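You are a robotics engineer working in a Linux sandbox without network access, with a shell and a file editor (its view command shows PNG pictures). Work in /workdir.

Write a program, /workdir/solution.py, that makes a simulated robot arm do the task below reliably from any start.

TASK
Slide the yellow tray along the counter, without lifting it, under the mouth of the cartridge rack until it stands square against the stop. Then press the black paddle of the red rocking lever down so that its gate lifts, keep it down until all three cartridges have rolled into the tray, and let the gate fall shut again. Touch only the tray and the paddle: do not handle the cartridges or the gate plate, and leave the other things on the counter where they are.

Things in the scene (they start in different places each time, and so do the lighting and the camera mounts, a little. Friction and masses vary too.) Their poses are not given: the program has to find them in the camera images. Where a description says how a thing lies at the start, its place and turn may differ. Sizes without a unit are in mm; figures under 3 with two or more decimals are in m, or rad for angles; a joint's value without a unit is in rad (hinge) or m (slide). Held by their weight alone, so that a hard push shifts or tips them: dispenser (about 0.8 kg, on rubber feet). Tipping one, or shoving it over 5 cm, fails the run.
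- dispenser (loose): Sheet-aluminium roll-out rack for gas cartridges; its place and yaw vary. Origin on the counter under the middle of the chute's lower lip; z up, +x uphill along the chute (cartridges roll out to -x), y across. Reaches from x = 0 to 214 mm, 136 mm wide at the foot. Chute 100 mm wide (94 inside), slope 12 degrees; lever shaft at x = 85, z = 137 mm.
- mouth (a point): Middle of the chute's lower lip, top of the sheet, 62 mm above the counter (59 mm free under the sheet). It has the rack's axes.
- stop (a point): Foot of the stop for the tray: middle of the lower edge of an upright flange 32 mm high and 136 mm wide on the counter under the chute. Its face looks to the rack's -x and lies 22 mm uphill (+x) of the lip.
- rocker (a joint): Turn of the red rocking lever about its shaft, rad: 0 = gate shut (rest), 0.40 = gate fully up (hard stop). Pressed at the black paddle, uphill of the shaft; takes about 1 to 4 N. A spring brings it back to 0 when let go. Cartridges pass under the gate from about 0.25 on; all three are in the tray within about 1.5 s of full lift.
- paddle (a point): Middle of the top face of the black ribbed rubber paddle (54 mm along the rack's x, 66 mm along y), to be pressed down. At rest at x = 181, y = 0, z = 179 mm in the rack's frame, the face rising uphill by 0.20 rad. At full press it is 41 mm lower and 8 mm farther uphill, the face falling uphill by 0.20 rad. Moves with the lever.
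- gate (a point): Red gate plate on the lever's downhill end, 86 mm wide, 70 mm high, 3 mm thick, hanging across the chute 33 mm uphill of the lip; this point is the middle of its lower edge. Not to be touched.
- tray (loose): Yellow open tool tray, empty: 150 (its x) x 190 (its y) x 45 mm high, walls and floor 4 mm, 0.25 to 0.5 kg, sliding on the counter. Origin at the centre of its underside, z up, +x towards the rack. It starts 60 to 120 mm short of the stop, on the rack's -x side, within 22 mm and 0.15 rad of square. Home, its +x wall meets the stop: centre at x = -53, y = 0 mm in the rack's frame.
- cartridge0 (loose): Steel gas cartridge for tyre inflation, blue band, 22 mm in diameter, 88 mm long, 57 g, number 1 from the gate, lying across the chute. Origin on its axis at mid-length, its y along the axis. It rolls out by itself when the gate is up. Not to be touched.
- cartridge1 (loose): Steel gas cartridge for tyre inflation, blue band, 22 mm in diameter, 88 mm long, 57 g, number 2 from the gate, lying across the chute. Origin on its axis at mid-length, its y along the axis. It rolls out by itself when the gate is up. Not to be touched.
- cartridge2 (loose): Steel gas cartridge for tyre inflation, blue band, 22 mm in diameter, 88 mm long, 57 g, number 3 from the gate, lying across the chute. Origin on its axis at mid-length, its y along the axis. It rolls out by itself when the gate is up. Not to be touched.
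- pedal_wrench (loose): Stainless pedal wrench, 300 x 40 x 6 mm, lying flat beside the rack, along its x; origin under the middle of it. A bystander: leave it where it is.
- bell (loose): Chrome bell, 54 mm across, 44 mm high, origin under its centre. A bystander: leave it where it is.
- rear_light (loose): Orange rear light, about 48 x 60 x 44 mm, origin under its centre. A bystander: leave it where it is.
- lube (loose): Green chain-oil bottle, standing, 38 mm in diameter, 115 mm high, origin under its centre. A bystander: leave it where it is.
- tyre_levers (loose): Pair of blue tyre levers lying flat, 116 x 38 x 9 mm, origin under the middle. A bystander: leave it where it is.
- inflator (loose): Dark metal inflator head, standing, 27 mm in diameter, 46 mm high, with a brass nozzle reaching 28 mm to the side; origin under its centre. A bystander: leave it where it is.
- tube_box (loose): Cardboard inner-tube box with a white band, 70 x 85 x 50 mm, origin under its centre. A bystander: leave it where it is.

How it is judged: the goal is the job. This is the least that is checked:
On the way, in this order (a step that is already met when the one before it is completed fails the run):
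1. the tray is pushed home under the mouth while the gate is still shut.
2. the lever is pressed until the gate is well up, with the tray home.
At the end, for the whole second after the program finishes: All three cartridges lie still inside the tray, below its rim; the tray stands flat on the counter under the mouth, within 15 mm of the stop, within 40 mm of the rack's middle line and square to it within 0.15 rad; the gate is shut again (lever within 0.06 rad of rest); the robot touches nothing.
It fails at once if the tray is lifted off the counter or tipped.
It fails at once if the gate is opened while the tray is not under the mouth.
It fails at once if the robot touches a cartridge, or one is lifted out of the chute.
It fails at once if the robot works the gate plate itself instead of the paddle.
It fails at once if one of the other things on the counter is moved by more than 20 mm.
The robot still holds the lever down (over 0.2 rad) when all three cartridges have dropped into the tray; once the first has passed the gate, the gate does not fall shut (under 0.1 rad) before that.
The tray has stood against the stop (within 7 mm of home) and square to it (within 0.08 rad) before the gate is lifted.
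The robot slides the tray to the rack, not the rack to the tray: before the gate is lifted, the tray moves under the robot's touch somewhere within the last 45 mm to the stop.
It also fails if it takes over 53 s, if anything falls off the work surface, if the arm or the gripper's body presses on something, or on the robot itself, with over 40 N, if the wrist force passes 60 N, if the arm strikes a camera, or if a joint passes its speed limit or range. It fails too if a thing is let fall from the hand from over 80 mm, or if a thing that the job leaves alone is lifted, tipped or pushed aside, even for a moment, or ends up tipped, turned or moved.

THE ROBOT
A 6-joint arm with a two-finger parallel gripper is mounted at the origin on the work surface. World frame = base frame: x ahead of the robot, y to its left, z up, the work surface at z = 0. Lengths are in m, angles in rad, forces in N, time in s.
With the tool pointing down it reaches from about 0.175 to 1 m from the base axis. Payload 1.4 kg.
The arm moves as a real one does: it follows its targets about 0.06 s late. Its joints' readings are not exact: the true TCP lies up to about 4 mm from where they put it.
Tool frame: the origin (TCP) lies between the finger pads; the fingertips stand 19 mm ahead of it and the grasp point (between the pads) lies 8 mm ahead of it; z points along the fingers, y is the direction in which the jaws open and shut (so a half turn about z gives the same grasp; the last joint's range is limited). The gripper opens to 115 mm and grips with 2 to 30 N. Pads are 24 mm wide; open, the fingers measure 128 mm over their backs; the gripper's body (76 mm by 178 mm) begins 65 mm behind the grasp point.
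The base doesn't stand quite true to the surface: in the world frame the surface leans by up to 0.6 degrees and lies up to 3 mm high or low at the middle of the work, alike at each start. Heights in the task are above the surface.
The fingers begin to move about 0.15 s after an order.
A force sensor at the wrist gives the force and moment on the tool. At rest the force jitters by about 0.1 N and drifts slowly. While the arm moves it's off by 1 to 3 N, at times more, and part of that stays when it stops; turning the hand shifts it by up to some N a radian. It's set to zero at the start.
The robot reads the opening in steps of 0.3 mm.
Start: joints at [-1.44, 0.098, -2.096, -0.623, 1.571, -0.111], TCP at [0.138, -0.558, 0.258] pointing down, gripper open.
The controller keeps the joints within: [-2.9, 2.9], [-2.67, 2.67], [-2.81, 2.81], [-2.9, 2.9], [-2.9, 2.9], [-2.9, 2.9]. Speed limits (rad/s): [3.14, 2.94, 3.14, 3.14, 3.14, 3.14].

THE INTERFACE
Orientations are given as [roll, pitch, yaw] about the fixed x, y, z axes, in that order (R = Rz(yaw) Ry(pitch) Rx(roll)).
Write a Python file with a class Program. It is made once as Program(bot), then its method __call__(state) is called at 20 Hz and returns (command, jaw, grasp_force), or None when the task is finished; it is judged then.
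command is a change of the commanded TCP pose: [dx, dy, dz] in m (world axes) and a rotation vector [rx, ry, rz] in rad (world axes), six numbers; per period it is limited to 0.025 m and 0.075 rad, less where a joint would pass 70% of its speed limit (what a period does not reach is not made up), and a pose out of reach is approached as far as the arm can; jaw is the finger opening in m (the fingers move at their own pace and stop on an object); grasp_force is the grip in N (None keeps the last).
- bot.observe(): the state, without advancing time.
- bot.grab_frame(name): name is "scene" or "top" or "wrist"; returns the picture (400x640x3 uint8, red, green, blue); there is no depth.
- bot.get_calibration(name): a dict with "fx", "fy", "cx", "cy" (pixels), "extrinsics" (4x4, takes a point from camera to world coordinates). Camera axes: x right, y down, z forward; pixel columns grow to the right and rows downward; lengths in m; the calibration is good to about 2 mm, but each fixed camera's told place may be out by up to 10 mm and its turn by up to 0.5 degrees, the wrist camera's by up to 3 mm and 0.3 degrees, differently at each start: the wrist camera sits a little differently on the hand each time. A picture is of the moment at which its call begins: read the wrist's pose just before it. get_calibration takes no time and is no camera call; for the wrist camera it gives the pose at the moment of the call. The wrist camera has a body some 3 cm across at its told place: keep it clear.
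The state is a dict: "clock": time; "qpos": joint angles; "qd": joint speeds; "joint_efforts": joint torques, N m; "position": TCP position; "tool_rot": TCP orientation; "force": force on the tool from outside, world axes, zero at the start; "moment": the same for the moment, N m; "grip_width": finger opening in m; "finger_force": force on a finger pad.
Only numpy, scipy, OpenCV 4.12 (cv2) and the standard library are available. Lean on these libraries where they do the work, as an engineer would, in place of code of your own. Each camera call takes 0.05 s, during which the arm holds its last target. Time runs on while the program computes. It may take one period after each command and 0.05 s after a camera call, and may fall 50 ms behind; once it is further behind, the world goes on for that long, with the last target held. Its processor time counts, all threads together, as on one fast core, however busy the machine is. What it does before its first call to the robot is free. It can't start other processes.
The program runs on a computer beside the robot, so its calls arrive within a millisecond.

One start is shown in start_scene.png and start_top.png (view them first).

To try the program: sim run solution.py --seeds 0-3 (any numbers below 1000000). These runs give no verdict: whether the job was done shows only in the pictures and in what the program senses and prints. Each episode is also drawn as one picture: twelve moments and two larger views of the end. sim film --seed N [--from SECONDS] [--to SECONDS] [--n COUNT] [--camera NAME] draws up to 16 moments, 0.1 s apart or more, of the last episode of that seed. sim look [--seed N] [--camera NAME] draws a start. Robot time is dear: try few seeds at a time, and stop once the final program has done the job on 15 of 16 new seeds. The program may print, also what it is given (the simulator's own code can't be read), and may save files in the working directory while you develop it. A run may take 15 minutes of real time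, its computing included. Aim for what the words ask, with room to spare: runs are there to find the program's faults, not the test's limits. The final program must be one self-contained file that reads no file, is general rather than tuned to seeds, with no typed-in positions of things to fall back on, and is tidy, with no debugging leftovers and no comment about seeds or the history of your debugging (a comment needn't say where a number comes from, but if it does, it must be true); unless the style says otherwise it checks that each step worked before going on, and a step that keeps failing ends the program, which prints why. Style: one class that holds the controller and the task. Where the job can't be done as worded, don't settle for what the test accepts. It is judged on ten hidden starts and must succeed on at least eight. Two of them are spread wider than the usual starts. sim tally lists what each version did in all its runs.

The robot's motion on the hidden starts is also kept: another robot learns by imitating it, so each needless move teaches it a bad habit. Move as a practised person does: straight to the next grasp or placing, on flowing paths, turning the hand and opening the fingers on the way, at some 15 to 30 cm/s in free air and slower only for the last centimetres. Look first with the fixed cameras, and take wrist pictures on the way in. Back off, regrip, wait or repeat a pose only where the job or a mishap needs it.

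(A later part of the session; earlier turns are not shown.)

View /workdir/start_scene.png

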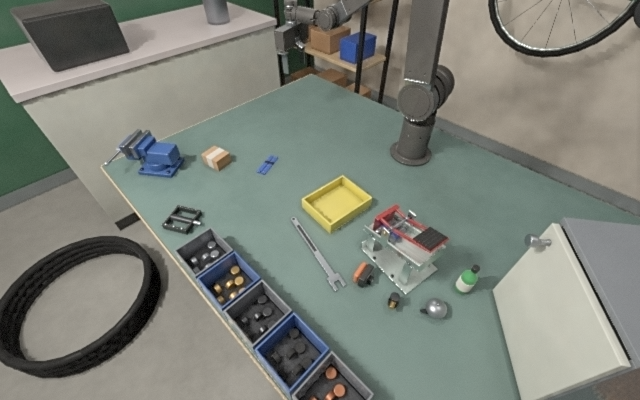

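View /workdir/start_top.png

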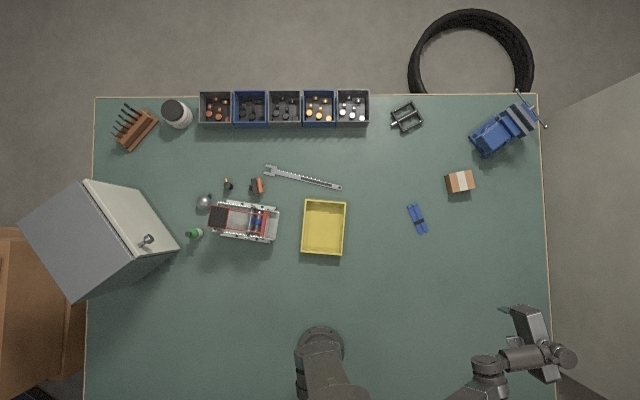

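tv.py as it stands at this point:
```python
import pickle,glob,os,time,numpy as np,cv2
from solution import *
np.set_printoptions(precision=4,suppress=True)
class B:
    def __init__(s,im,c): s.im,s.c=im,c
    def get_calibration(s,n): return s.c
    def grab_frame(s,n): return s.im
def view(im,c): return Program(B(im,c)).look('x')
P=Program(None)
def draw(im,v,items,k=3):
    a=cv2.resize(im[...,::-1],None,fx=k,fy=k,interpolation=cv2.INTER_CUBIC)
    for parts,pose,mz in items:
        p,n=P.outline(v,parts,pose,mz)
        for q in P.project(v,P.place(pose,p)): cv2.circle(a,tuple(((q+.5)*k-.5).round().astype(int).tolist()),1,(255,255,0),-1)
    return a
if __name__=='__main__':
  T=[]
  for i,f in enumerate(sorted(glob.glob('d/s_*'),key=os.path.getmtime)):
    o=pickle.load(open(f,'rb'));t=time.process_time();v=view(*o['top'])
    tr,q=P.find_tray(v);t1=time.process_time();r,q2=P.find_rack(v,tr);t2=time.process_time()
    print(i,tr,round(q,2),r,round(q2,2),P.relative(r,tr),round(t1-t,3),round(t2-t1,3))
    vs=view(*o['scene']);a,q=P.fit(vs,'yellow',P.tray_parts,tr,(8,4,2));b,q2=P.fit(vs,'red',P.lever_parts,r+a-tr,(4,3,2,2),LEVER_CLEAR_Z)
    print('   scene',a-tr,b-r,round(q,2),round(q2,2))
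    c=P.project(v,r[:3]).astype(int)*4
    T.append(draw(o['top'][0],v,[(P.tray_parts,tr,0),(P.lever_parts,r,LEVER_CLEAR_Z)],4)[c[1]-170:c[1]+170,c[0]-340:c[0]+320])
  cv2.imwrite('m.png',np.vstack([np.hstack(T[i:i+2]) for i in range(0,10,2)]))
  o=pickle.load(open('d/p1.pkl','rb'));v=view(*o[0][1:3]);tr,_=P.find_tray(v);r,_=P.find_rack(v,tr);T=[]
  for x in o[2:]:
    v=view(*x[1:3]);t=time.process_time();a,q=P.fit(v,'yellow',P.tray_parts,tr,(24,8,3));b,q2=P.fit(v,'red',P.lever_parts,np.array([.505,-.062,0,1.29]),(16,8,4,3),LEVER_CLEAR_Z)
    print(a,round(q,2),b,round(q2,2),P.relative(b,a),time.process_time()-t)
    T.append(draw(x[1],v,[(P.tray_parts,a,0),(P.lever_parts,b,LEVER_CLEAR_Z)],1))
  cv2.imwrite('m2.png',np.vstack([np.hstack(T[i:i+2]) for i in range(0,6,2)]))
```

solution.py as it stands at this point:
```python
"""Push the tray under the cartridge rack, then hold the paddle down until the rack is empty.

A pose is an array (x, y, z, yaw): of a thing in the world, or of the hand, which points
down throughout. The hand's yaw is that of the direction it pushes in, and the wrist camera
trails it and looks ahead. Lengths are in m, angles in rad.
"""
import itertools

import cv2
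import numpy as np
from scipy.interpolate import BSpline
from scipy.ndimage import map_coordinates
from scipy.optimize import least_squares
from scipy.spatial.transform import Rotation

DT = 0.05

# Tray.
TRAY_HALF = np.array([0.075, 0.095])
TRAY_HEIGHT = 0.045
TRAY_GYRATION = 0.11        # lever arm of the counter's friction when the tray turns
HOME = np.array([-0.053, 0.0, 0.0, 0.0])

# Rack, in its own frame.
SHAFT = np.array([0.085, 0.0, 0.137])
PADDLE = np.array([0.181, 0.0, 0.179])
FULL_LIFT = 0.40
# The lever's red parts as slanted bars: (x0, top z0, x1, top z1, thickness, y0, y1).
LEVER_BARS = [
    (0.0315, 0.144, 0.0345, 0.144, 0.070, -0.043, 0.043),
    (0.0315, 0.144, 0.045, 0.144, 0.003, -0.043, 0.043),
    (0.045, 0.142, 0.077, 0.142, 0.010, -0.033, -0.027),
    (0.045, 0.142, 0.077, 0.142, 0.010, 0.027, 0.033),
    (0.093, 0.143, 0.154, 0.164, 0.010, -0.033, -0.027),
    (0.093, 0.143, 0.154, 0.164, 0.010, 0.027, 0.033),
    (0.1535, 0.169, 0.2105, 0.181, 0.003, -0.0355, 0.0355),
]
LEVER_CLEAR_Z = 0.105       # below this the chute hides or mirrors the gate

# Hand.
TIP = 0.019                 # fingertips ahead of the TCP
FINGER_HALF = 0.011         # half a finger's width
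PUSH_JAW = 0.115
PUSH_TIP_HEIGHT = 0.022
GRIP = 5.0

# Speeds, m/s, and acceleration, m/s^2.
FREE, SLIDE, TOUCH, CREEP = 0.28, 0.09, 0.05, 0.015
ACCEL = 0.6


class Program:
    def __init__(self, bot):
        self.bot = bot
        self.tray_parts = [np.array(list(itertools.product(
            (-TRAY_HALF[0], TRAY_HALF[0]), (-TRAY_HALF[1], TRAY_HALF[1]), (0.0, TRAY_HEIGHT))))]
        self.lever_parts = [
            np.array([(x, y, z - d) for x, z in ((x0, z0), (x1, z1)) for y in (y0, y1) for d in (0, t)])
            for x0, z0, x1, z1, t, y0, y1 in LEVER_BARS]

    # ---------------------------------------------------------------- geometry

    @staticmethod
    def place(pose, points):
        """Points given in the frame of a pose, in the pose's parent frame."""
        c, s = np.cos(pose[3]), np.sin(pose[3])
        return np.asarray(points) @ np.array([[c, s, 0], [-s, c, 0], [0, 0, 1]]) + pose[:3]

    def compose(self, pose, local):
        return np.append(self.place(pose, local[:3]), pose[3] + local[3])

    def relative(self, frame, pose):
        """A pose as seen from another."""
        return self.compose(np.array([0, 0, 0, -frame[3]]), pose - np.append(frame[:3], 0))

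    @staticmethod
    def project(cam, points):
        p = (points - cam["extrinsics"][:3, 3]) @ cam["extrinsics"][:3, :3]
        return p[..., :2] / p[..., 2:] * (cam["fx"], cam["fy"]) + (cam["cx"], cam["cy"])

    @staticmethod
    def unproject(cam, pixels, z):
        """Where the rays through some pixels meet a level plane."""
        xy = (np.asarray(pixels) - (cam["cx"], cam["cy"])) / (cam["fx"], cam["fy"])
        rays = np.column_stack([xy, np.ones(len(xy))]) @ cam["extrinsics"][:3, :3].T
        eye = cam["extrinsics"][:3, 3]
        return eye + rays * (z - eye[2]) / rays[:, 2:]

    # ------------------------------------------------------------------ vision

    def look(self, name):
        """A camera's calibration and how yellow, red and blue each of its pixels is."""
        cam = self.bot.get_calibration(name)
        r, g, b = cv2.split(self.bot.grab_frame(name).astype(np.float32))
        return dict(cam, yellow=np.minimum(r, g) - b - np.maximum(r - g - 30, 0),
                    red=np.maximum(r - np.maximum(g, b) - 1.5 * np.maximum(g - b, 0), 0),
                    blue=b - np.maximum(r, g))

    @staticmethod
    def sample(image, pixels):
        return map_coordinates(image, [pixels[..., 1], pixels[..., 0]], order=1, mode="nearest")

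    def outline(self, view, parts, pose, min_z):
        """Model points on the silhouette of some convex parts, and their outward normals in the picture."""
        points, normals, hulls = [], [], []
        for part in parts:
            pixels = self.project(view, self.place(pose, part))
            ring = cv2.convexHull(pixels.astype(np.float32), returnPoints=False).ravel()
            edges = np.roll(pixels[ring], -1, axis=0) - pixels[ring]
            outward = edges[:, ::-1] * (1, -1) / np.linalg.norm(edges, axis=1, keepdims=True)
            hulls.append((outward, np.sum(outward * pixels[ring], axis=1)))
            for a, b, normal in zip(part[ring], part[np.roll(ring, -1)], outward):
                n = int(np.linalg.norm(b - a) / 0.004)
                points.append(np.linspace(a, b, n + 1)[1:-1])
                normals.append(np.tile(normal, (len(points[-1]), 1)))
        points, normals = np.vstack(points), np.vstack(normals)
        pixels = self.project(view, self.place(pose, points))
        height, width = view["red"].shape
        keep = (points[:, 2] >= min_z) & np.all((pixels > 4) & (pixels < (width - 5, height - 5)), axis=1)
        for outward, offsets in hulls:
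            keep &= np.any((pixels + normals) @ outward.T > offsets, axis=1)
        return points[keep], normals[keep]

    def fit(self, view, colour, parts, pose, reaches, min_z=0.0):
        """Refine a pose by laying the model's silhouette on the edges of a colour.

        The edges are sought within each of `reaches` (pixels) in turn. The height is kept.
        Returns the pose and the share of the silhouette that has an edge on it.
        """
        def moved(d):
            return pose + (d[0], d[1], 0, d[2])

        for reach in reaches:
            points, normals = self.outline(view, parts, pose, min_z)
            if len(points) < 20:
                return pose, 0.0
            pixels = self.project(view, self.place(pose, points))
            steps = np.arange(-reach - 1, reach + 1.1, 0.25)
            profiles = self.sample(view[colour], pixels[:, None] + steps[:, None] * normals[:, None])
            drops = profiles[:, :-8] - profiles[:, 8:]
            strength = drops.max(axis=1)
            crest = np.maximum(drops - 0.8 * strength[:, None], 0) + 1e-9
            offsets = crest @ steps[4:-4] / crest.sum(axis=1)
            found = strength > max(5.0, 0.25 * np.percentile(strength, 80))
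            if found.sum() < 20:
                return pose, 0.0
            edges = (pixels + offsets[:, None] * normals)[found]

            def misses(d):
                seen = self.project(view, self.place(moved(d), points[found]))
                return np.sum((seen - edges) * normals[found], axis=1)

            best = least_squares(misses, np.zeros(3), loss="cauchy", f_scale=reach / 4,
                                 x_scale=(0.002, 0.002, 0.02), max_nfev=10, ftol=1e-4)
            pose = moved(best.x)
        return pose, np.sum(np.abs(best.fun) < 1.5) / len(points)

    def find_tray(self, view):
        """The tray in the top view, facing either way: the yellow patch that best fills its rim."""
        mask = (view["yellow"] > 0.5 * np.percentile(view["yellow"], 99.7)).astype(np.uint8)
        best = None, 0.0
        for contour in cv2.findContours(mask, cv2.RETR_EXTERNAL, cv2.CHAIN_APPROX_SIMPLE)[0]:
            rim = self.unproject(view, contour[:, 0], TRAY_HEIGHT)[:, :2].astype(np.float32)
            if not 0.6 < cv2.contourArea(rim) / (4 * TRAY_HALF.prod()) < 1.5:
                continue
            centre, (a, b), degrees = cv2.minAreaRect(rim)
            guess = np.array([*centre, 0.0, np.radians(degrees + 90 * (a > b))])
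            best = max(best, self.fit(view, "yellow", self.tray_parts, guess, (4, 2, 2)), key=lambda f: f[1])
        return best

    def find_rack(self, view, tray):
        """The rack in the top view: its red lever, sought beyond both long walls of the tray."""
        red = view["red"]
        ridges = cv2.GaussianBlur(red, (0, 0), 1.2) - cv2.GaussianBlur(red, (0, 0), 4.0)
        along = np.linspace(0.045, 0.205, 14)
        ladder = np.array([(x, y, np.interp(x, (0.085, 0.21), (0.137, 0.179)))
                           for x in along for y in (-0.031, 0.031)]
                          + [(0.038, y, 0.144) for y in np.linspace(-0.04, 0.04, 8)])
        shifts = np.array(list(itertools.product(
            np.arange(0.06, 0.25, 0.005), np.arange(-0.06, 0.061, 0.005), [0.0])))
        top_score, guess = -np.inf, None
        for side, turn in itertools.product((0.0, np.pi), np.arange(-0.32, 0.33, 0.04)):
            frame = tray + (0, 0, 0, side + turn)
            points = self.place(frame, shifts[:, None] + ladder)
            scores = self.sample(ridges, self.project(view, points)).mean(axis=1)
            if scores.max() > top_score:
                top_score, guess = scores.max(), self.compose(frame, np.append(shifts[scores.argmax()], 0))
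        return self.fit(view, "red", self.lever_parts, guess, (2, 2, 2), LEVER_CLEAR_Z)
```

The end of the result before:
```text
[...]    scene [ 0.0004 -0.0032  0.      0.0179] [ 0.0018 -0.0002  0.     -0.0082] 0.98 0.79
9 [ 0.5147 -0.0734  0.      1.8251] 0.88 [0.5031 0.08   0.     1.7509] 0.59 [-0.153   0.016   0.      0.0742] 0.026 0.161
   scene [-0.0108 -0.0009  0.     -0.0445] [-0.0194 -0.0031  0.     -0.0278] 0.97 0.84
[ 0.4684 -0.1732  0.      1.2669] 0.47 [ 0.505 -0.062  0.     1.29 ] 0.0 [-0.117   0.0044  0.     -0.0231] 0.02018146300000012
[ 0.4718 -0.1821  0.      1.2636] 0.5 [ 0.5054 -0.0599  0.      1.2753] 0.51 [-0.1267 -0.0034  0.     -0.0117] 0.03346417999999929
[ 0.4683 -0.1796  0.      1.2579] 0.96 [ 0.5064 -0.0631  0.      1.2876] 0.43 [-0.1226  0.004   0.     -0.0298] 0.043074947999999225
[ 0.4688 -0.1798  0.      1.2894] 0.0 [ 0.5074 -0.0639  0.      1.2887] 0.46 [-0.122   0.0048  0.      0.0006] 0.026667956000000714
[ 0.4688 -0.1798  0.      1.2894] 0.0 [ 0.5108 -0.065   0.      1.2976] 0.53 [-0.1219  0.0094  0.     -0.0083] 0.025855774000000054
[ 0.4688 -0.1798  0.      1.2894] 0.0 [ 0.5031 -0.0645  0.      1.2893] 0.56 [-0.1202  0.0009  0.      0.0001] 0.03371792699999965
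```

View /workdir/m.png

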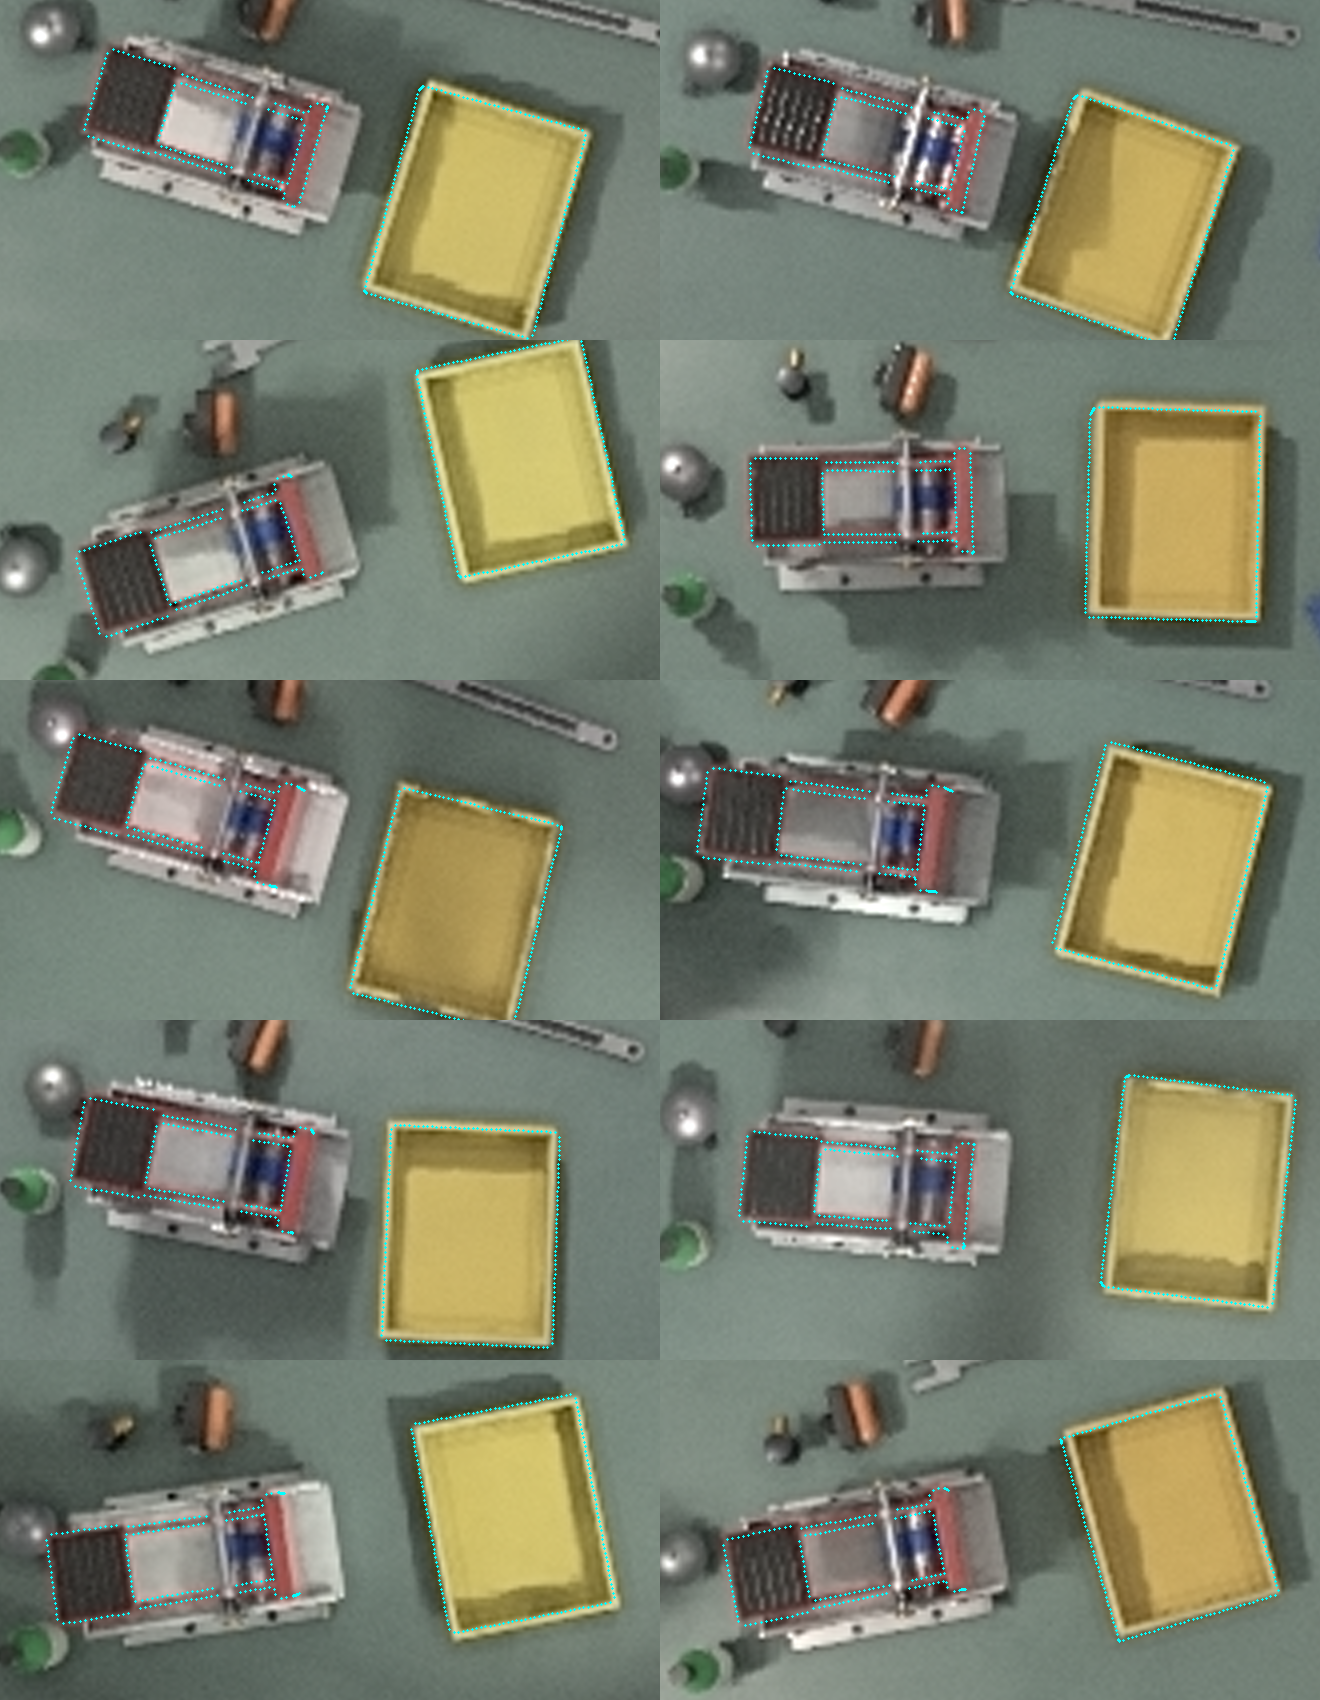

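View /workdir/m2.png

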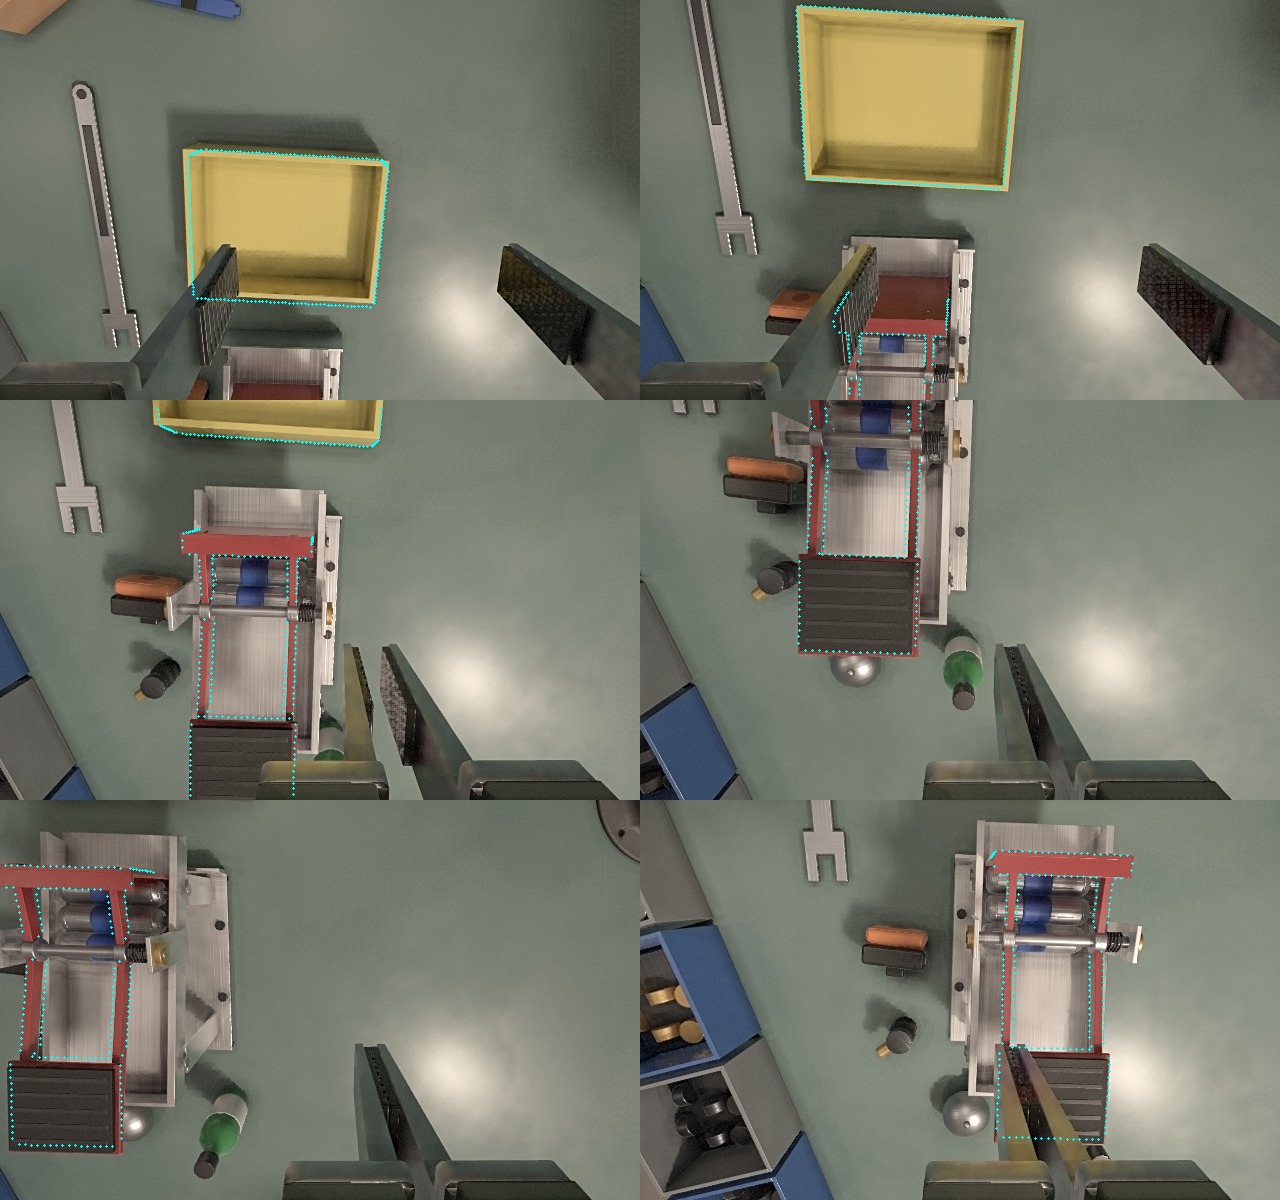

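```bash
cd /workdir; python3 - <<'E'
s=open('solution.py').read()
a=s.index('    def fit(');b=s.index('    def find_tray')
s=s[:a]+'''    def fit(self, view, colour, parts, pose, reaches, min_z=0.0, height_slack=1e-5):
        """Refine a pose by laying the model's silhouette on the edges of a colour.

        The edges are sought within each of `reaches` (pixels) in turn. Colour bleeds a little
        past an edge, so the silhouette may swell evenly; the height is held near the counter's
        by `height_slack`. Returns the pose and the share of the silhouette that lies on an edge.
        """
        bleed = 0.0
        for reach in reaches:
            points, normals = self.outline(view, parts, pose, min_z)
            if len(points) < 20:
                return pose, 0.0
            pixels = self.project(view, self.place(pose, points)) + bleed * normals
            steps = np.arange(-reach - 1, reach + 1.1, 0.25)
            profiles = self.sample(view[colour], pixels[:, None] + steps[:, None] * normals[:, None])
            drops = profiles[:, :-8] - profiles[:, 8:]
            strength = drops.max(axis=1)
            crest = np.maximum(drops - 0.8 * strength[:, None], 0) + 1e-9
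            offsets = crest @ steps[4:-4] / crest.sum(axis=1)
            found = strength > max(5.0, 0.25 * np.percentile(strength, 80))
            if found.sum() < 20:
                return pose, 0.0
            edges = (pixels + offsets[:, None] * normals)[found]

            def misses(x):
                seen = self.project(view, self.place(x[:4], points[found]))
                across = np.sum((edges - seen) * normals[found], axis=1) - x[4]
                return np.append(across, np.tile((x[2] / height_slack, x[4]), 4))

            best = least_squares(misses, np.append(pose, bleed), loss="soft_l1", f_scale=0.7,
                                 x_scale="jac", max_nfev=10, ftol=1e-3)
            pose, bleed = best.x[:4], best.x[4]
        self.bleed=bleed
        return pose, np.sum(np.abs(best.fun[:-8]) < 1.5) / len(points)

'''+s[b:]
s=s.replace("(4, 2, 2))","(4, 3, 3))").replace("(2, 2, 2), LEVER","(3, 2.5, 2.5), LEVER")
open('solution.py','w').write(s)
s=open('tv.py').read()
s=s.replace("t1=time.process_time();","t1=time.process_time();b1=P.bleed;").replace("round(t2-t1,3))","round(t2-t1,3),round(b1,2),round(P.bleed,2))")
s=s.replace("(24,8,3));","(24,8,3),0,.005);b1=P.bleed;").replace("(16,8,4,3),LEVER_CLEAR_Z)","(16,8,4,3),LEVER_CLEAR_Z,.005)").replace("time.process_time()-t)","round(time.process_time()-t,3),round(b1,2),round(P.bleed,2))").replace("(8,4,2)","(8,4,3,3)").replace("(4,3,2,2)","(4,3,3,3)")
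open('tv.py','w').write(s)
E
OMP_NUM_THREADS=1 python3 tv.py
```

View /workdir/m.png

```text
0 [ 0.4707 -0.1804  0.      1.2494] 1.0 [ 0.5085 -0.0642 -0.      1.2733] 0.9 [-0.1222  0.0021  0.     -0.0239] 0.074 0.142 0.94 0.99
   scene [-0.0242 -0.0079  0.      0.0176] [-0.0162 -0.0032  0.      0.0292] 0.79 0.68
1 [ 0.4628 -0.1603  0.      1.2272] 1.0 [ 0.5018 -0.0498 -0.      1.3437] 0.87 [-0.1165  0.0132  0.     -0.1165] 0.038 0.224 1.0 0.89
   scene [-0.0132  0.0119  0.      0.0211] [-0.0133  0.0128 -0.     -0.0306] 0.75 0.7
2 [ 0.4985 -0.1311  0.      1.7687] 1.0 [ 0.4517  0.0275 -0.      1.8519] 0.77 [-0.1653 -0.001   0.     -0.0832] 0.033 0.24 0.7 0.32
   scene [ 0.0118 -0.0103 -0.      0.0089] [ 0.0058 -0.0152 -0.     -0.0595] 1.0 0.84
3 [ 0.59   -0.2044  0.      1.5553] 1.0 [ 0.5898 -0.0463 -0.      1.6274] 0.8 [-0.1578  0.0087  0.     -0.0721] 0.02 0.125 1.14 0.81
   scene [-0.0009  0.0079 -0.      0.007 ] [-0.0058  0.0083  0.     -0.0422] 0.95 0.82
4 [0.4766 0.0605 0.     1.3477] 1.0 [ 0.524   0.1631 -0.      1.3094] 0.89 [-0.1114  0.0193  0.      0.0383] 0.023 0.191 1.04 1.24
   scene [-0.0089 -0.0101  0.      0.0267] [-0.0056  0.0015  0.      0.0075] 0.95 0.8
5 [0.5112 0.0512 0.     1.3041] 1.0 [ 0.5324  0.1973 -0.      1.4398] 0.94 [-0.1476  0.0018  0.     -0.1356] 0.019 0.146 1.16 0.93
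   scene [-0.0053 -0.0078 -0.      0.014 ] [-0.0065 -0.003   0.     -0.0226] 1.0 0.85
6 [ 0.4672 -0.0907  0.      1.5576] 1.0 [ 0.4993  0.0167 -0.      1.4265] 0.91 [-0.1108  0.0163  0.      0.1311] 0.018 0.154 1.12 1.23
   scene [-0.012   0.0006  0.      0.0357] [-0.013   0.0115 -0.     -0.0435] 0.81 0.8
7 [ 0.4468 -0.2085  0.      1.4815] 1.0 [ 0.4454 -0.034  -0.      1.4886] 0.76 [-0.1739 -0.0157  0.     -0.0071] 0.022 0.194 0.83 0.81
   scene [ 0.0041  0.0025 -0.      0.0079] [ 0.0039  0.002   0.     -0.0034] 1.0 0.77
8 [ 0.4786 -0.0116  0.      1.7825] 1.0 [ 0.4571  0.1457 -0.      1.7453] 0.91 [-0.1587  0.0061  0.      0.0372] 0.021 0.146 1.09 0.67
   scene [ 0.0038  0.0005 -0.      0.0168] [ 0.0024  0.0015  0.     -0.0134] 0.99 0.79
9 [ 0.5196 -0.0746  0.      1.8053] 1.0 [ 0.5054  0.0773 -0.      1.7437] 0.87 [-0.1521  0.0122  0.      0.0616] 0.024 0.174 1.21 1.15
   scene [-0.0161 -0.0004 -0.      0.0072] [-0.0235 -0.0006  0.     -0.0369] 1.0 0.84
[ 0.4619 -0.1895  0.0437  1.2639] 0.85 [ 0.505 -0.062  0.     1.29 ] 0.0 [-0.1345  0.0061  0.0437 -0.0261] 0.03 -11.61 -11.61
[ 0.4679 -0.1797  0.0138  1.264 ] 1.0 [ 0.5044 -0.0614  0.0032  1.2729] 0.63 [-0.1238  0.0001  0.0107 -0.0089] 0.056 -1.71 -0.67
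[ 0.4687 -0.1805  0.0049  1.2466] 0.89 [ 0.5055 -0.0635  0.005   1.2887] 0.73 [-0.1226  0.0027 -0.     -0.0421] 0.053 0.94 -0.67
[ 0.4707 -0.1804  0.      1.2494] 0.0 [ 0.5059 -0.0655  0.0111  1.3019] 0.77 [-0.12    0.0033 -0.0111 -0.0526] 0.035 -0.67 -1.33
[ 0.4707 -0.1804  0.      1.2494] 0.0 [ 0.5071 -0.064   0.0063  1.2996] 0.75 [-0.1218  0.0038 -0.0063 -0.0502] 0.033 -1.33 -0.84
[ 0.4707 -0.1804  0.      1.2494] 0.0 [ 0.5041 -0.0649  0.0044  1.2887] 0.66 [-0.1202 -0.0001 -0.0044 -0.0394] 0.033 -0.84 -1.22
```

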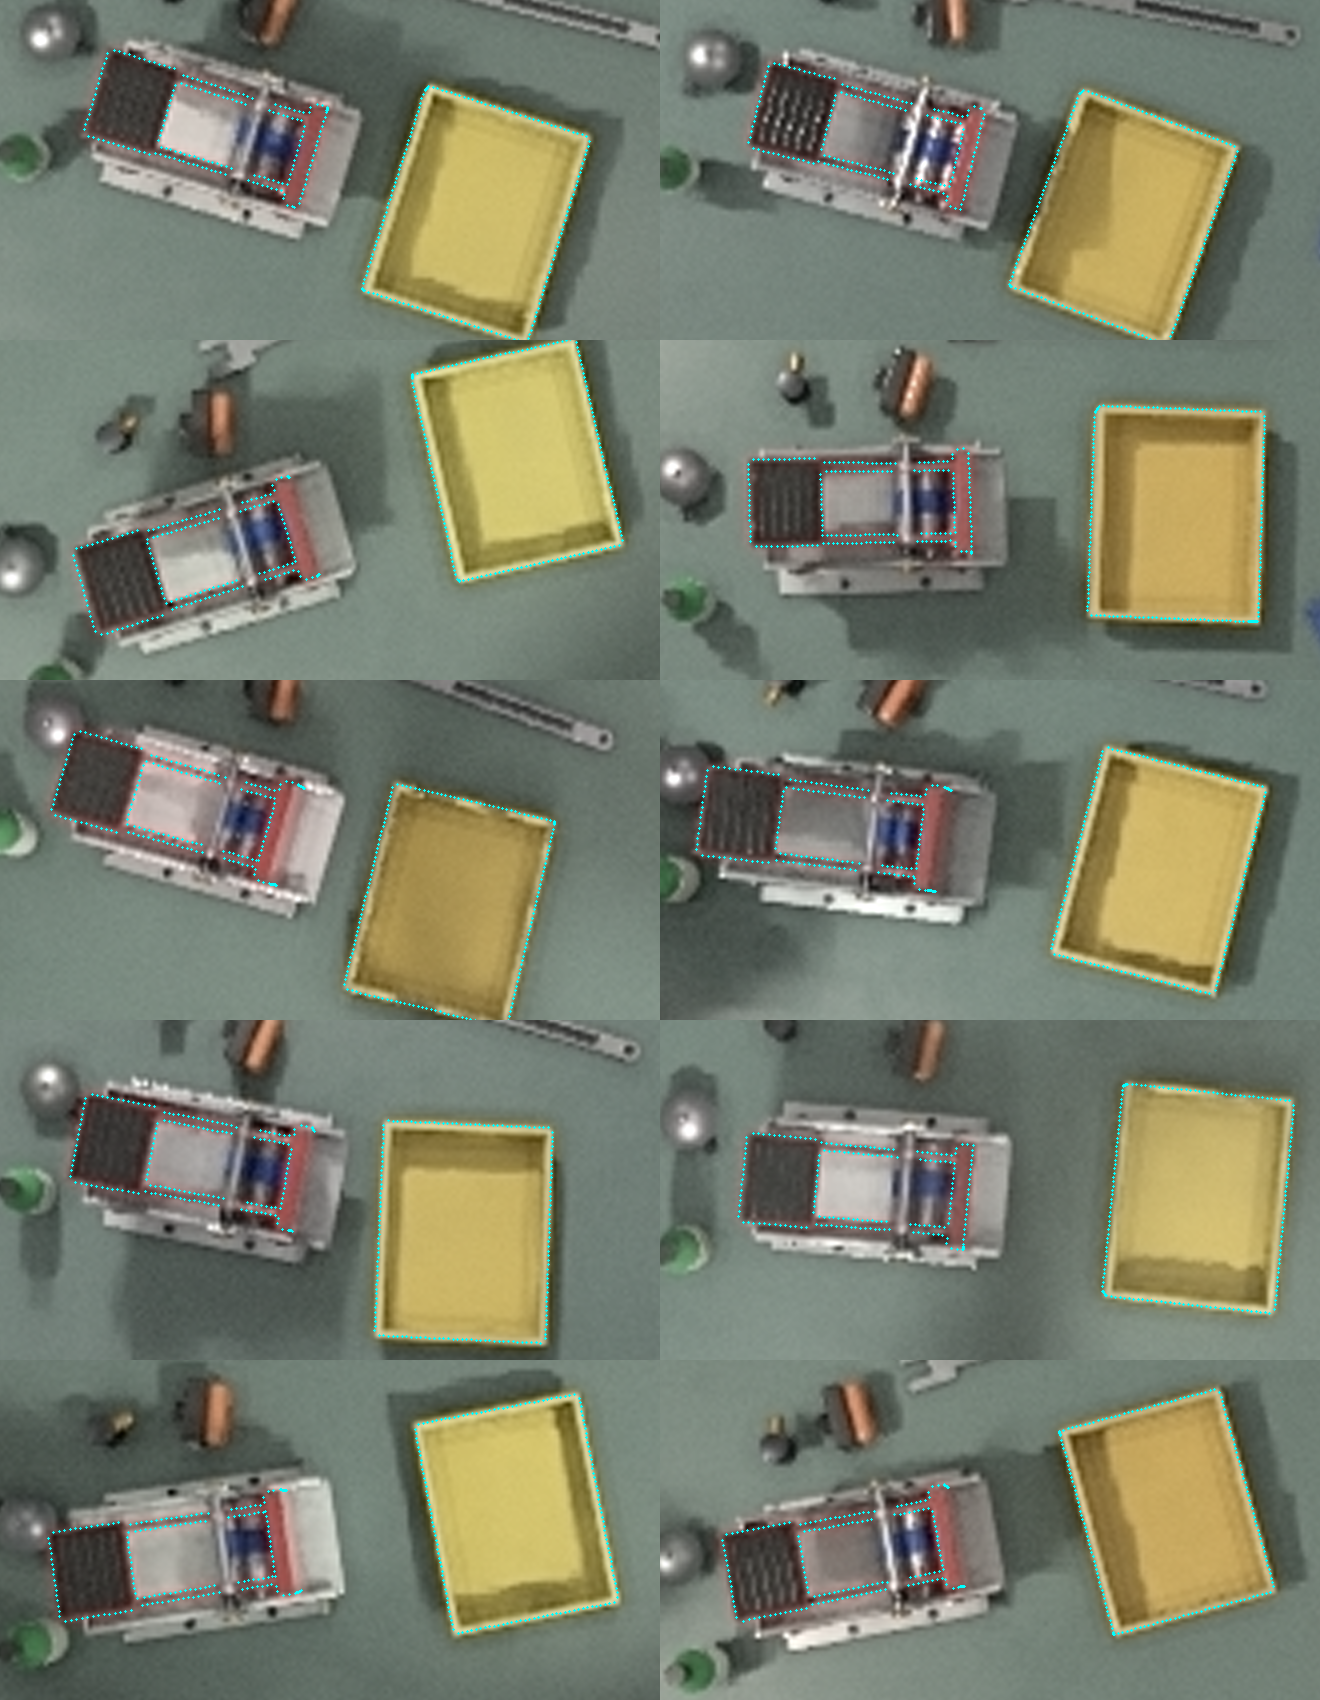

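```bash
cd /workdir; python3 - <<'E'
s=open('solution.py').read()
a=s.index('    def fit(');b=s.index('    def find_tray')
s=s[:a]+'''    def fit(self, view, colour, parts, pose, reaches, min_z=0.0):
        """Refine a pose by laying the model's silhouette on the outer edges of a colour.

        The edges are sought within each of `reaches` (pixels) in turn. From the wrist the
        apparent size gives the height. From afar it doesn't, and colour bleeds past the edges,
        so there the height is kept and the silhouette may swell instead.
        Returns the pose and the share of the silhouette that lies on an edge.
        """
        priors = (1 / 0.004, 100.0) if view["name"] == "wrist" else (1e5, 1.0)
        bleed = 0.0
        for reach in reaches:
            points, normals = self.outline(view, parts, pose, min_z)
            if len(points) < 20:
                return pose, 0.0
            pixels = self.project(view, self.place(pose, points)) + bleed * normals
            inward = np.arange(reach + 1, -reach - 1.1, -0.25)
            profiles = self.sample(view[colour], pixels[:, None] + inward[:, None] * normals[:, None])
            profiles = np.maximum.accumulate(profiles, axis=1)
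            rises = profiles[:, 8:] - profiles[:, :-8]
            strength = rises.max(axis=1)
            crest = np.maximum(rises - 0.8 * strength[:, None], 0) + 1e-9
            offsets = crest @ inward[4:-4] / crest.sum(axis=1)
            found = strength > max(5.0, 0.25 * np.percentile(strength, 80))
            if found.sum() < 20:
                return pose, 0.0
            edges = (pixels + offsets[:, None] * normals)[found]

            def misses(x):
                seen = self.project(view, self.place(x[:4], points[found]))
                across = np.sum((edges - seen) * normals[found], axis=1) - x[4]
                return np.append(across, x[[2, 4]] * priors)

            best = least_squares(misses, np.append(pose, bleed), loss="soft_l1", f_scale=0.7,
                                 x_scale="jac", max_nfev=10, ftol=1e-3)
            pose, bleed = best.x[:4], best.x[4]
        return pose, np.sum(np.abs(best.fun[:-2]) < 1.5) / len(points)

'''+s[b:]
s=s.replace("dict(cam, yellow","dict(cam, name=name, yellow")
open('solution.py','w').write(s)
s=open('tv.py').read()
s=s.replace("P=Program(None)","P=Program(None);P.bleed=0").replace(",0,.005)",")").replace("Z,.005)","Z)").replace("def view(im,c): return Program(B(im,c)).look('x')","def view(im,c): return Program(B(im,c)).look('wrist' if c['extrinsics'][2,3]<.6 else 'top')")
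open('tv.py','w').write(s)
E
OMP_NUM_THREADS=1 python3 tv.py | grep -v scene
```

```text
0 [ 0.4707 -0.1804  0.      1.2493] 1.0 [ 0.5085 -0.0642 -0.      1.2735] 0.9 [-0.1222  0.0021  0.     -0.0242] 0.033 0.173 0 0
1 [ 0.4628 -0.1603  0.      1.2271] 1.0 [ 0.5018 -0.0499 -0.      1.3436] 0.87 [-0.1164  0.0131  0.     -0.1165] 0.025 0.186 0 0
2 [ 0.4985 -0.1311  0.      1.7687] 1.0 [ 0.4517  0.0275 -0.      1.8519] 0.77 [-0.1653 -0.001   0.     -0.0832] 0.026 0.13 0 0
3 [ 0.59   -0.2044  0.      1.5553] 1.0 [ 0.5897 -0.0464 -0.      1.6269] 0.8 [-0.1577  0.0086  0.     -0.0716] 0.023 0.165 0 0
4 [0.4766 0.0605 0.     1.3478] 1.0 [ 0.5241  0.1631 -0.      1.3097] 0.9 [-0.1113  0.0194  0.      0.038 ] 0.025 0.168 0 0
5 [0.5112 0.0512 0.     1.3041] 1.0 [ 0.5324  0.1973 -0.      1.44  ] 0.94 [-0.1476  0.0019  0.     -0.1359] 0.022 0.164 0 0
6 [ 0.4672 -0.0907  0.      1.5577] 1.0 [ 0.4993  0.0166 -0.      1.4266] 0.9 [-0.1108  0.0163  0.      0.1311] 0.031 0.202 0 0
7 [ 0.4468 -0.2086  0.      1.4815] 1.0 [ 0.4454 -0.034  -0.      1.4889] 0.76 [-0.1739 -0.0156  0.     -0.0074] 0.026 0.159 0 0
8 [ 0.4786 -0.0116  0.      1.7826] 1.0 [ 0.4571  0.1457 -0.      1.7455] 0.91 [-0.1586  0.0061  0.      0.0371] 0.026 0.164 0 0
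9 [ 0.5196 -0.0746  0.      1.8052] 1.0 [ 0.5054  0.0774 -0.      1.7439] 0.87 [-0.1522  0.0122  0.      0.0614] 0.026 0.162 0 0
[ 0.4692 -0.1764  0.0068  1.2713] 0.41 [ 0.505 -0.062  0.     1.29 ] 0.0 [-0.1199  0.0027  0.0068 -0.0187] 0.022 0 0
[ 0.4687 -0.1799  0.008   1.264 ] 1.0 [ 0.5049 -0.0619  0.0029  1.2811] 0.56 [-0.1235  0.0011  0.005  -0.0171] 0.048 0 0
[ 0.4689 -0.1792  0.0079  1.2471] 0.88 [ 0.5054 -0.0636  0.0049  1.2899] 0.77 [-0.1212  0.0031  0.003  -0.0428] 0.047 0 0
[ 0.4707 -0.1804  0.      1.2493] 0.0 [ 0.5055 -0.0644  0.0077  1.294 ] 0.7 [-0.121   0.0018 -0.0077 -0.0447] 0.032 0 0
[ 0.4707 -0.1804  0.      1.2493] 0.0 [ 0.5069 -0.0636  0.0061  1.2964] 0.64 [-0.1222  0.0032 -0.0061 -0.0471] 0.034 0 0
[ 0.4707 -0.1804  0.      1.2493] 0.0 [ 0.5038 -0.0643  0.0038  1.2858] 0.58 [-0.1207 -0.0009 -0.0038 -0.0365] 0.031 0 0
```

```bash
cd /workdir; python3 - <<'E'
s=open('solution.py').read()
s=s.replace('''in LEVER_BARS]

''','''in LEVER_BARS]
        self.state = None
        self.hand = None            # commanded pose of the fingertips
        self.tilt = None            # what is left of the hand's tilt at the start
        self.speed = 0.0
        self.jaw = PUSH_JAW
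        self.tray = self.rack = None
        self.commands = self.task()

    def __call__(self, state):
        self.state = state
        try:
            return next(self.commands, None)
        except RuntimeError as reason:
            print(f"Stopped: {reason}")
            return None

''',1).replace("        self.tilt = None            # what is left of the hand's tilt at the start\n","")
s+='''
    # ------------------------------------------------------------------ motion

    def step(self, pose):
        """The command that takes the hand to a pose within one period."""
        change, self.hand = pose - self.hand, pose
        return np.array([*change[:3], 0.0, 0.0, change[3]]), self.jaw, GRIP

    def follow(self, controls, top_speed, end_speed=0.0, shift=lambda: 0.0):
        """Commands that move the hand along a smooth curve from where it is, through a control polygon.

        The hand carries its speed over from the move before. `shift` gives a correction to the
        curve that may change under way; it is blended in.
        """
        controls = np.vstack([self.hand, controls])
        degree = min(3, len(controls) - 1)
        knots = np.r_[[0] * degree, np.linspace(0, 1, len(controls) - degree + 1), [1] * degree]
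        spline = BSpline(knots, controls, degree)
        u = np.linspace(0, 1, 200)
        curve, velocity, bend = spline(u), spline(u, 1)[:, :3], spline(u, 2)[:, :3]
        arc = np.r_[0, np.cumsum(np.linalg.norm(np.diff(curve[:, :3], axis=0), axis=1))]
        radius = np.linalg.norm(velocity, axis=1) ** 3 / (np.linalg.norm(np.cross(velocity, bend), axis=1) + 1e-12)
        limit = np.minimum(np.sqrt(ACCEL * radius), top_speed)
        limit[-1] = end_speed
        braking = np.minimum.accumulate((limit ** 2 + 2 * ACCEL * arc)[::-1])[::-1] - 2 * ACCEL * arc
        done, blended = 0.0, 0.0
        while done < arc[-1]:
            allowed = np.sqrt(max(np.interp(done + 0.5 * self.speed * DT, arc, braking), CREEP ** 2))
            self.speed = min(self.speed + ACCEL * DT, allowed)
            done += self.speed * DT
            blended += (shift() - blended) * (0.25 if done < arc[-1] else 1.0)
            yield self.step(spline(np.interp(done, arc, u)) + blended)
        self.speed = end_speed

    def hold(self, seconds):
        self.speed = 0.0
        for _ in range(round(seconds / DT)):
            yield self.step(self.hand)

    def force(self, direction):
        """How hard the hand pushes along a direction."""
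        return -self.state["force"] @ direction

    def feel(self, commands, direction, rise):
        """Run commands until the push along a direction has grown by `rise`; tell whether it did."""
        lowest = np.inf
        for command in commands:
            yield command
            lowest = min(lowest, self.force(direction))
            if self.force(direction) > lowest + rise:
                self.speed = 0.0
                return True
        return False

    # -------------------------------------------------------------------- task

    def task(self):
        yaw = self.state["tool_rot"][2] + np.pi
        self.hand = np.append(self.state["position"] - (0, 0, TIP), yaw)
        self.survey()
        yield from self.push_tray()
        yield from self.reach_paddle()
        yield from self.empty_rack()

    def survey(self):
        """Find the tray and the rack from above."""
        view = self.look("top")
        tray, quality = self.find_tray(view)
        rack, quality = self.find_rack(view, tray)
        rack[3] = (rack[3] - self.hand[3] + np.pi) % (2 * np.pi) - np.pi + self.hand[3]
        tray[3] = (tray[3] - rack[3] + np.pi / 2) % np.pi - np.pi / 2 + rack[3]
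        self.tray, self.rack = tray, rack
        print('survey', tray, rack, self.relative(rack, tray))

    def push_tray(self):
        start = self.relative(self.rack, self.tray)
        error = HOME - start
        run = error[0] - 0.010
        side = -(TRAY_GYRATION ** 2 * error[3] + TRAY_HALF[0] * error[1]) / run
        touch = np.array([-TRAY_HALF[0] - FINGER_HALF, np.clip(side, -0.015, 0.015), PUSH_TIP_HEIGHT, 0.0])
        seen = self.tray
        controls = [self.compose(seen, touch + (x, 0, z, 0))
                    for x, z in ((-0.07, 0.22), (-0.030, 0.09), (-0.028, 0.0), (-0.006, 0.0))]
        looked = False
        for command in self.follow(controls, FREE, TOUCH,
                                   lambda: self.compose(self.tray, touch) - self.compose(seen, touch)):
            yield command
            if not looked and self.hand[2] < 0.16:
                looked = True
                self.tray, quality = self.fit(self.look("wrist"), "yellow", self.tray_parts, seen, (28, 8, 3))
                print('wrist tray', self.tray - seen, quality)
                self.rack = self.compose(self.tray, self.relative(start, np.zeros(4)))

        def hand_for(tray):
            return self.compose(self.compose(self.rack, tray), touch)

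        print('slide', self.state['clock'])
        yield from self.follow([hand_for(start + (0.002, 0, 0, 0))], TOUCH, TOUCH)
        yield from self.follow([hand_for(HOME - (0.016, 0, 0, 0)), hand_for(HOME - (0.006, 0, 0, 0))], SLIDE, CREEP)
        print('creep', self.state['clock'])
        ahead = np.array([np.cos(self.rack[3]), np.sin(self.rack[3]), 0.0])
        met = yield from self.feel(self.follow([hand_for(HOME + (0.012, 0, 0, 0))], CREEP), ahead, 3.0)
        print('met', met, self.state['clock'], self.relative(hand_for(HOME), self.hand))
        self.tray = self.compose(self.rack, HOME)

    def paddle(self, turn):
        """The hand's pose on the paddle when the lever is turned by an angle."""
        point = SHAFT + Rotation.from_rotvec([0, turn, 0]).apply(PADDLE - SHAFT)
        return self.compose(self.rack, np.append(point, 0.0))

    def reach_paddle(self):
        above = self.paddle(0.0) + (0, 0, 0.010, 0)
        controls = [self.compose(self.hand, np.array([x, 0, z, 0]))
                    for x, z in ((-0.014, 0.0), (-0.014, 0.06), (0.05, 0.21))]
        controls += [above + (0, 0, 0.07, 0), above]
        planned = self.paddle(0.0)
        looked = False
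        for command in self.follow(controls, FREE, TOUCH, lambda: self.paddle(0.0) - planned):
            yield command
            if self.hand[2] > TRAY_HEIGHT + 0.015:
                self.jaw = 0.0
            if not looked and self.relative(self.rack, self.hand)[0] > 0.04:
                looked = True
                view = self.look("wrist")
                rack, quality = self.fit(view, "red", self.lever_parts, self.rack, (16, 6, 3), LEVER_CLEAR_Z)
                print('wrist rack', rack - self.rack, quality)
                self.rack = rack
                yield self.step(self.hand)
                tray, quality = self.fit(view, "yellow", self.tray_parts, self.tray, (16, 6, 3))
                print('tray', self.relative(self.rack, tray) - HOME, quality)

    def empty_rack(self):
        print('press', self.state['clock'])
        down = np.array([0.0, 0.0, -1.0])
        yield from self.follow([self.paddle(t) for t in (0.0, 0.15, 0.32)], TOUCH, CREEP)
        met = yield from self.feel(self.follow([self.paddle(0.5)], CREEP), down, 3.0)
        print('met', met, self.state['clock'], self.hand - self.paddle(FULL_LIFT))
        for _ in range(5):
            yield from self.hold(0.3)
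            self.look("top")
        self.look("wrist")
        yield from self.follow([self.paddle(0.2), self.paddle(0.0), self.paddle(0.0) + (0, 0, 0.05, 0)], SLIDE)
        self.look("wrist")
        for _ in range(3):
            self.look("top")
            yield from self.hold(0.3)
'''
open('solution.py','w').write(s)
E
cat > devtail.py <<'E'

import pickle as _pk
np.set_printoptions(precision=4,suppress=True,linewidth=150)
_Base=Program
class _Bot:
    def __init__(s,b): s.b=b; s.pics=[]
    def __getattr__(s,n): return getattr(s.b,n)
    def grab_frame(s,n):
        c=s.b.get_calibration(n); t=s.b.observe()['clock']; im=s.b.grab_frame(n); s.pics.append((n,im,c,t)); return im
class Program(_Base):
    def __init__(s,bot):
        super().__init__(_Bot(bot)); s.log=[]
    def __call__(s,st):
        r=super().__call__(st)
        s.log.append((st,s.hand.copy(),None if s.rack is None else s.rack.copy()))
        if r is None:
            _pk.dump((s.log,s.bot.pics),open('d/r_%d.pkl'%int(s.bot.get_calibration('scene')['extrinsics'][0,3]*1e7),'wb'))
        return r
E
cat > dev.sh <<'E'
cat solution.py devtail.py > dev.py; sim run dev.py --seeds $1
E
sh dev.sh 0
```

```text
seed 0: ran (13.11 s, 0.06 s of it while the program computed)
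  peaks (forces smoothed over 0.04 s; joint_speed as a share of its limit): {'wrist_N': 11.49, 'joint_speed': 0.3}
  printed:
    survey [ 0.4707 -0.1804  0.      1.2493] [ 0.5085 -0.0642 -0.      1.2735] [-0.1222  0.0021  0.     -0.0242]
    wrist tray [-0.0036 -0.001   0.006   0.0141] 0.9016393442622951
    slide 2.6083
    creep 3.6083
    met True 4.0083 [-0. -0.  0.  0.]
    wrist rack [ 0.0017  0.002  -0.0028 -0.0017] 0.4966442953020134
    tray [-0.0014 -0.0001  0.0053  0.0025] 0.7456140350877193
    press 6.3583
    met True 7.7583 [-0.0001 -0.0004  0.0009  0.    ]
seed 0 drawn, picture: /workdir/pics/film_13_0.png
1 run
```

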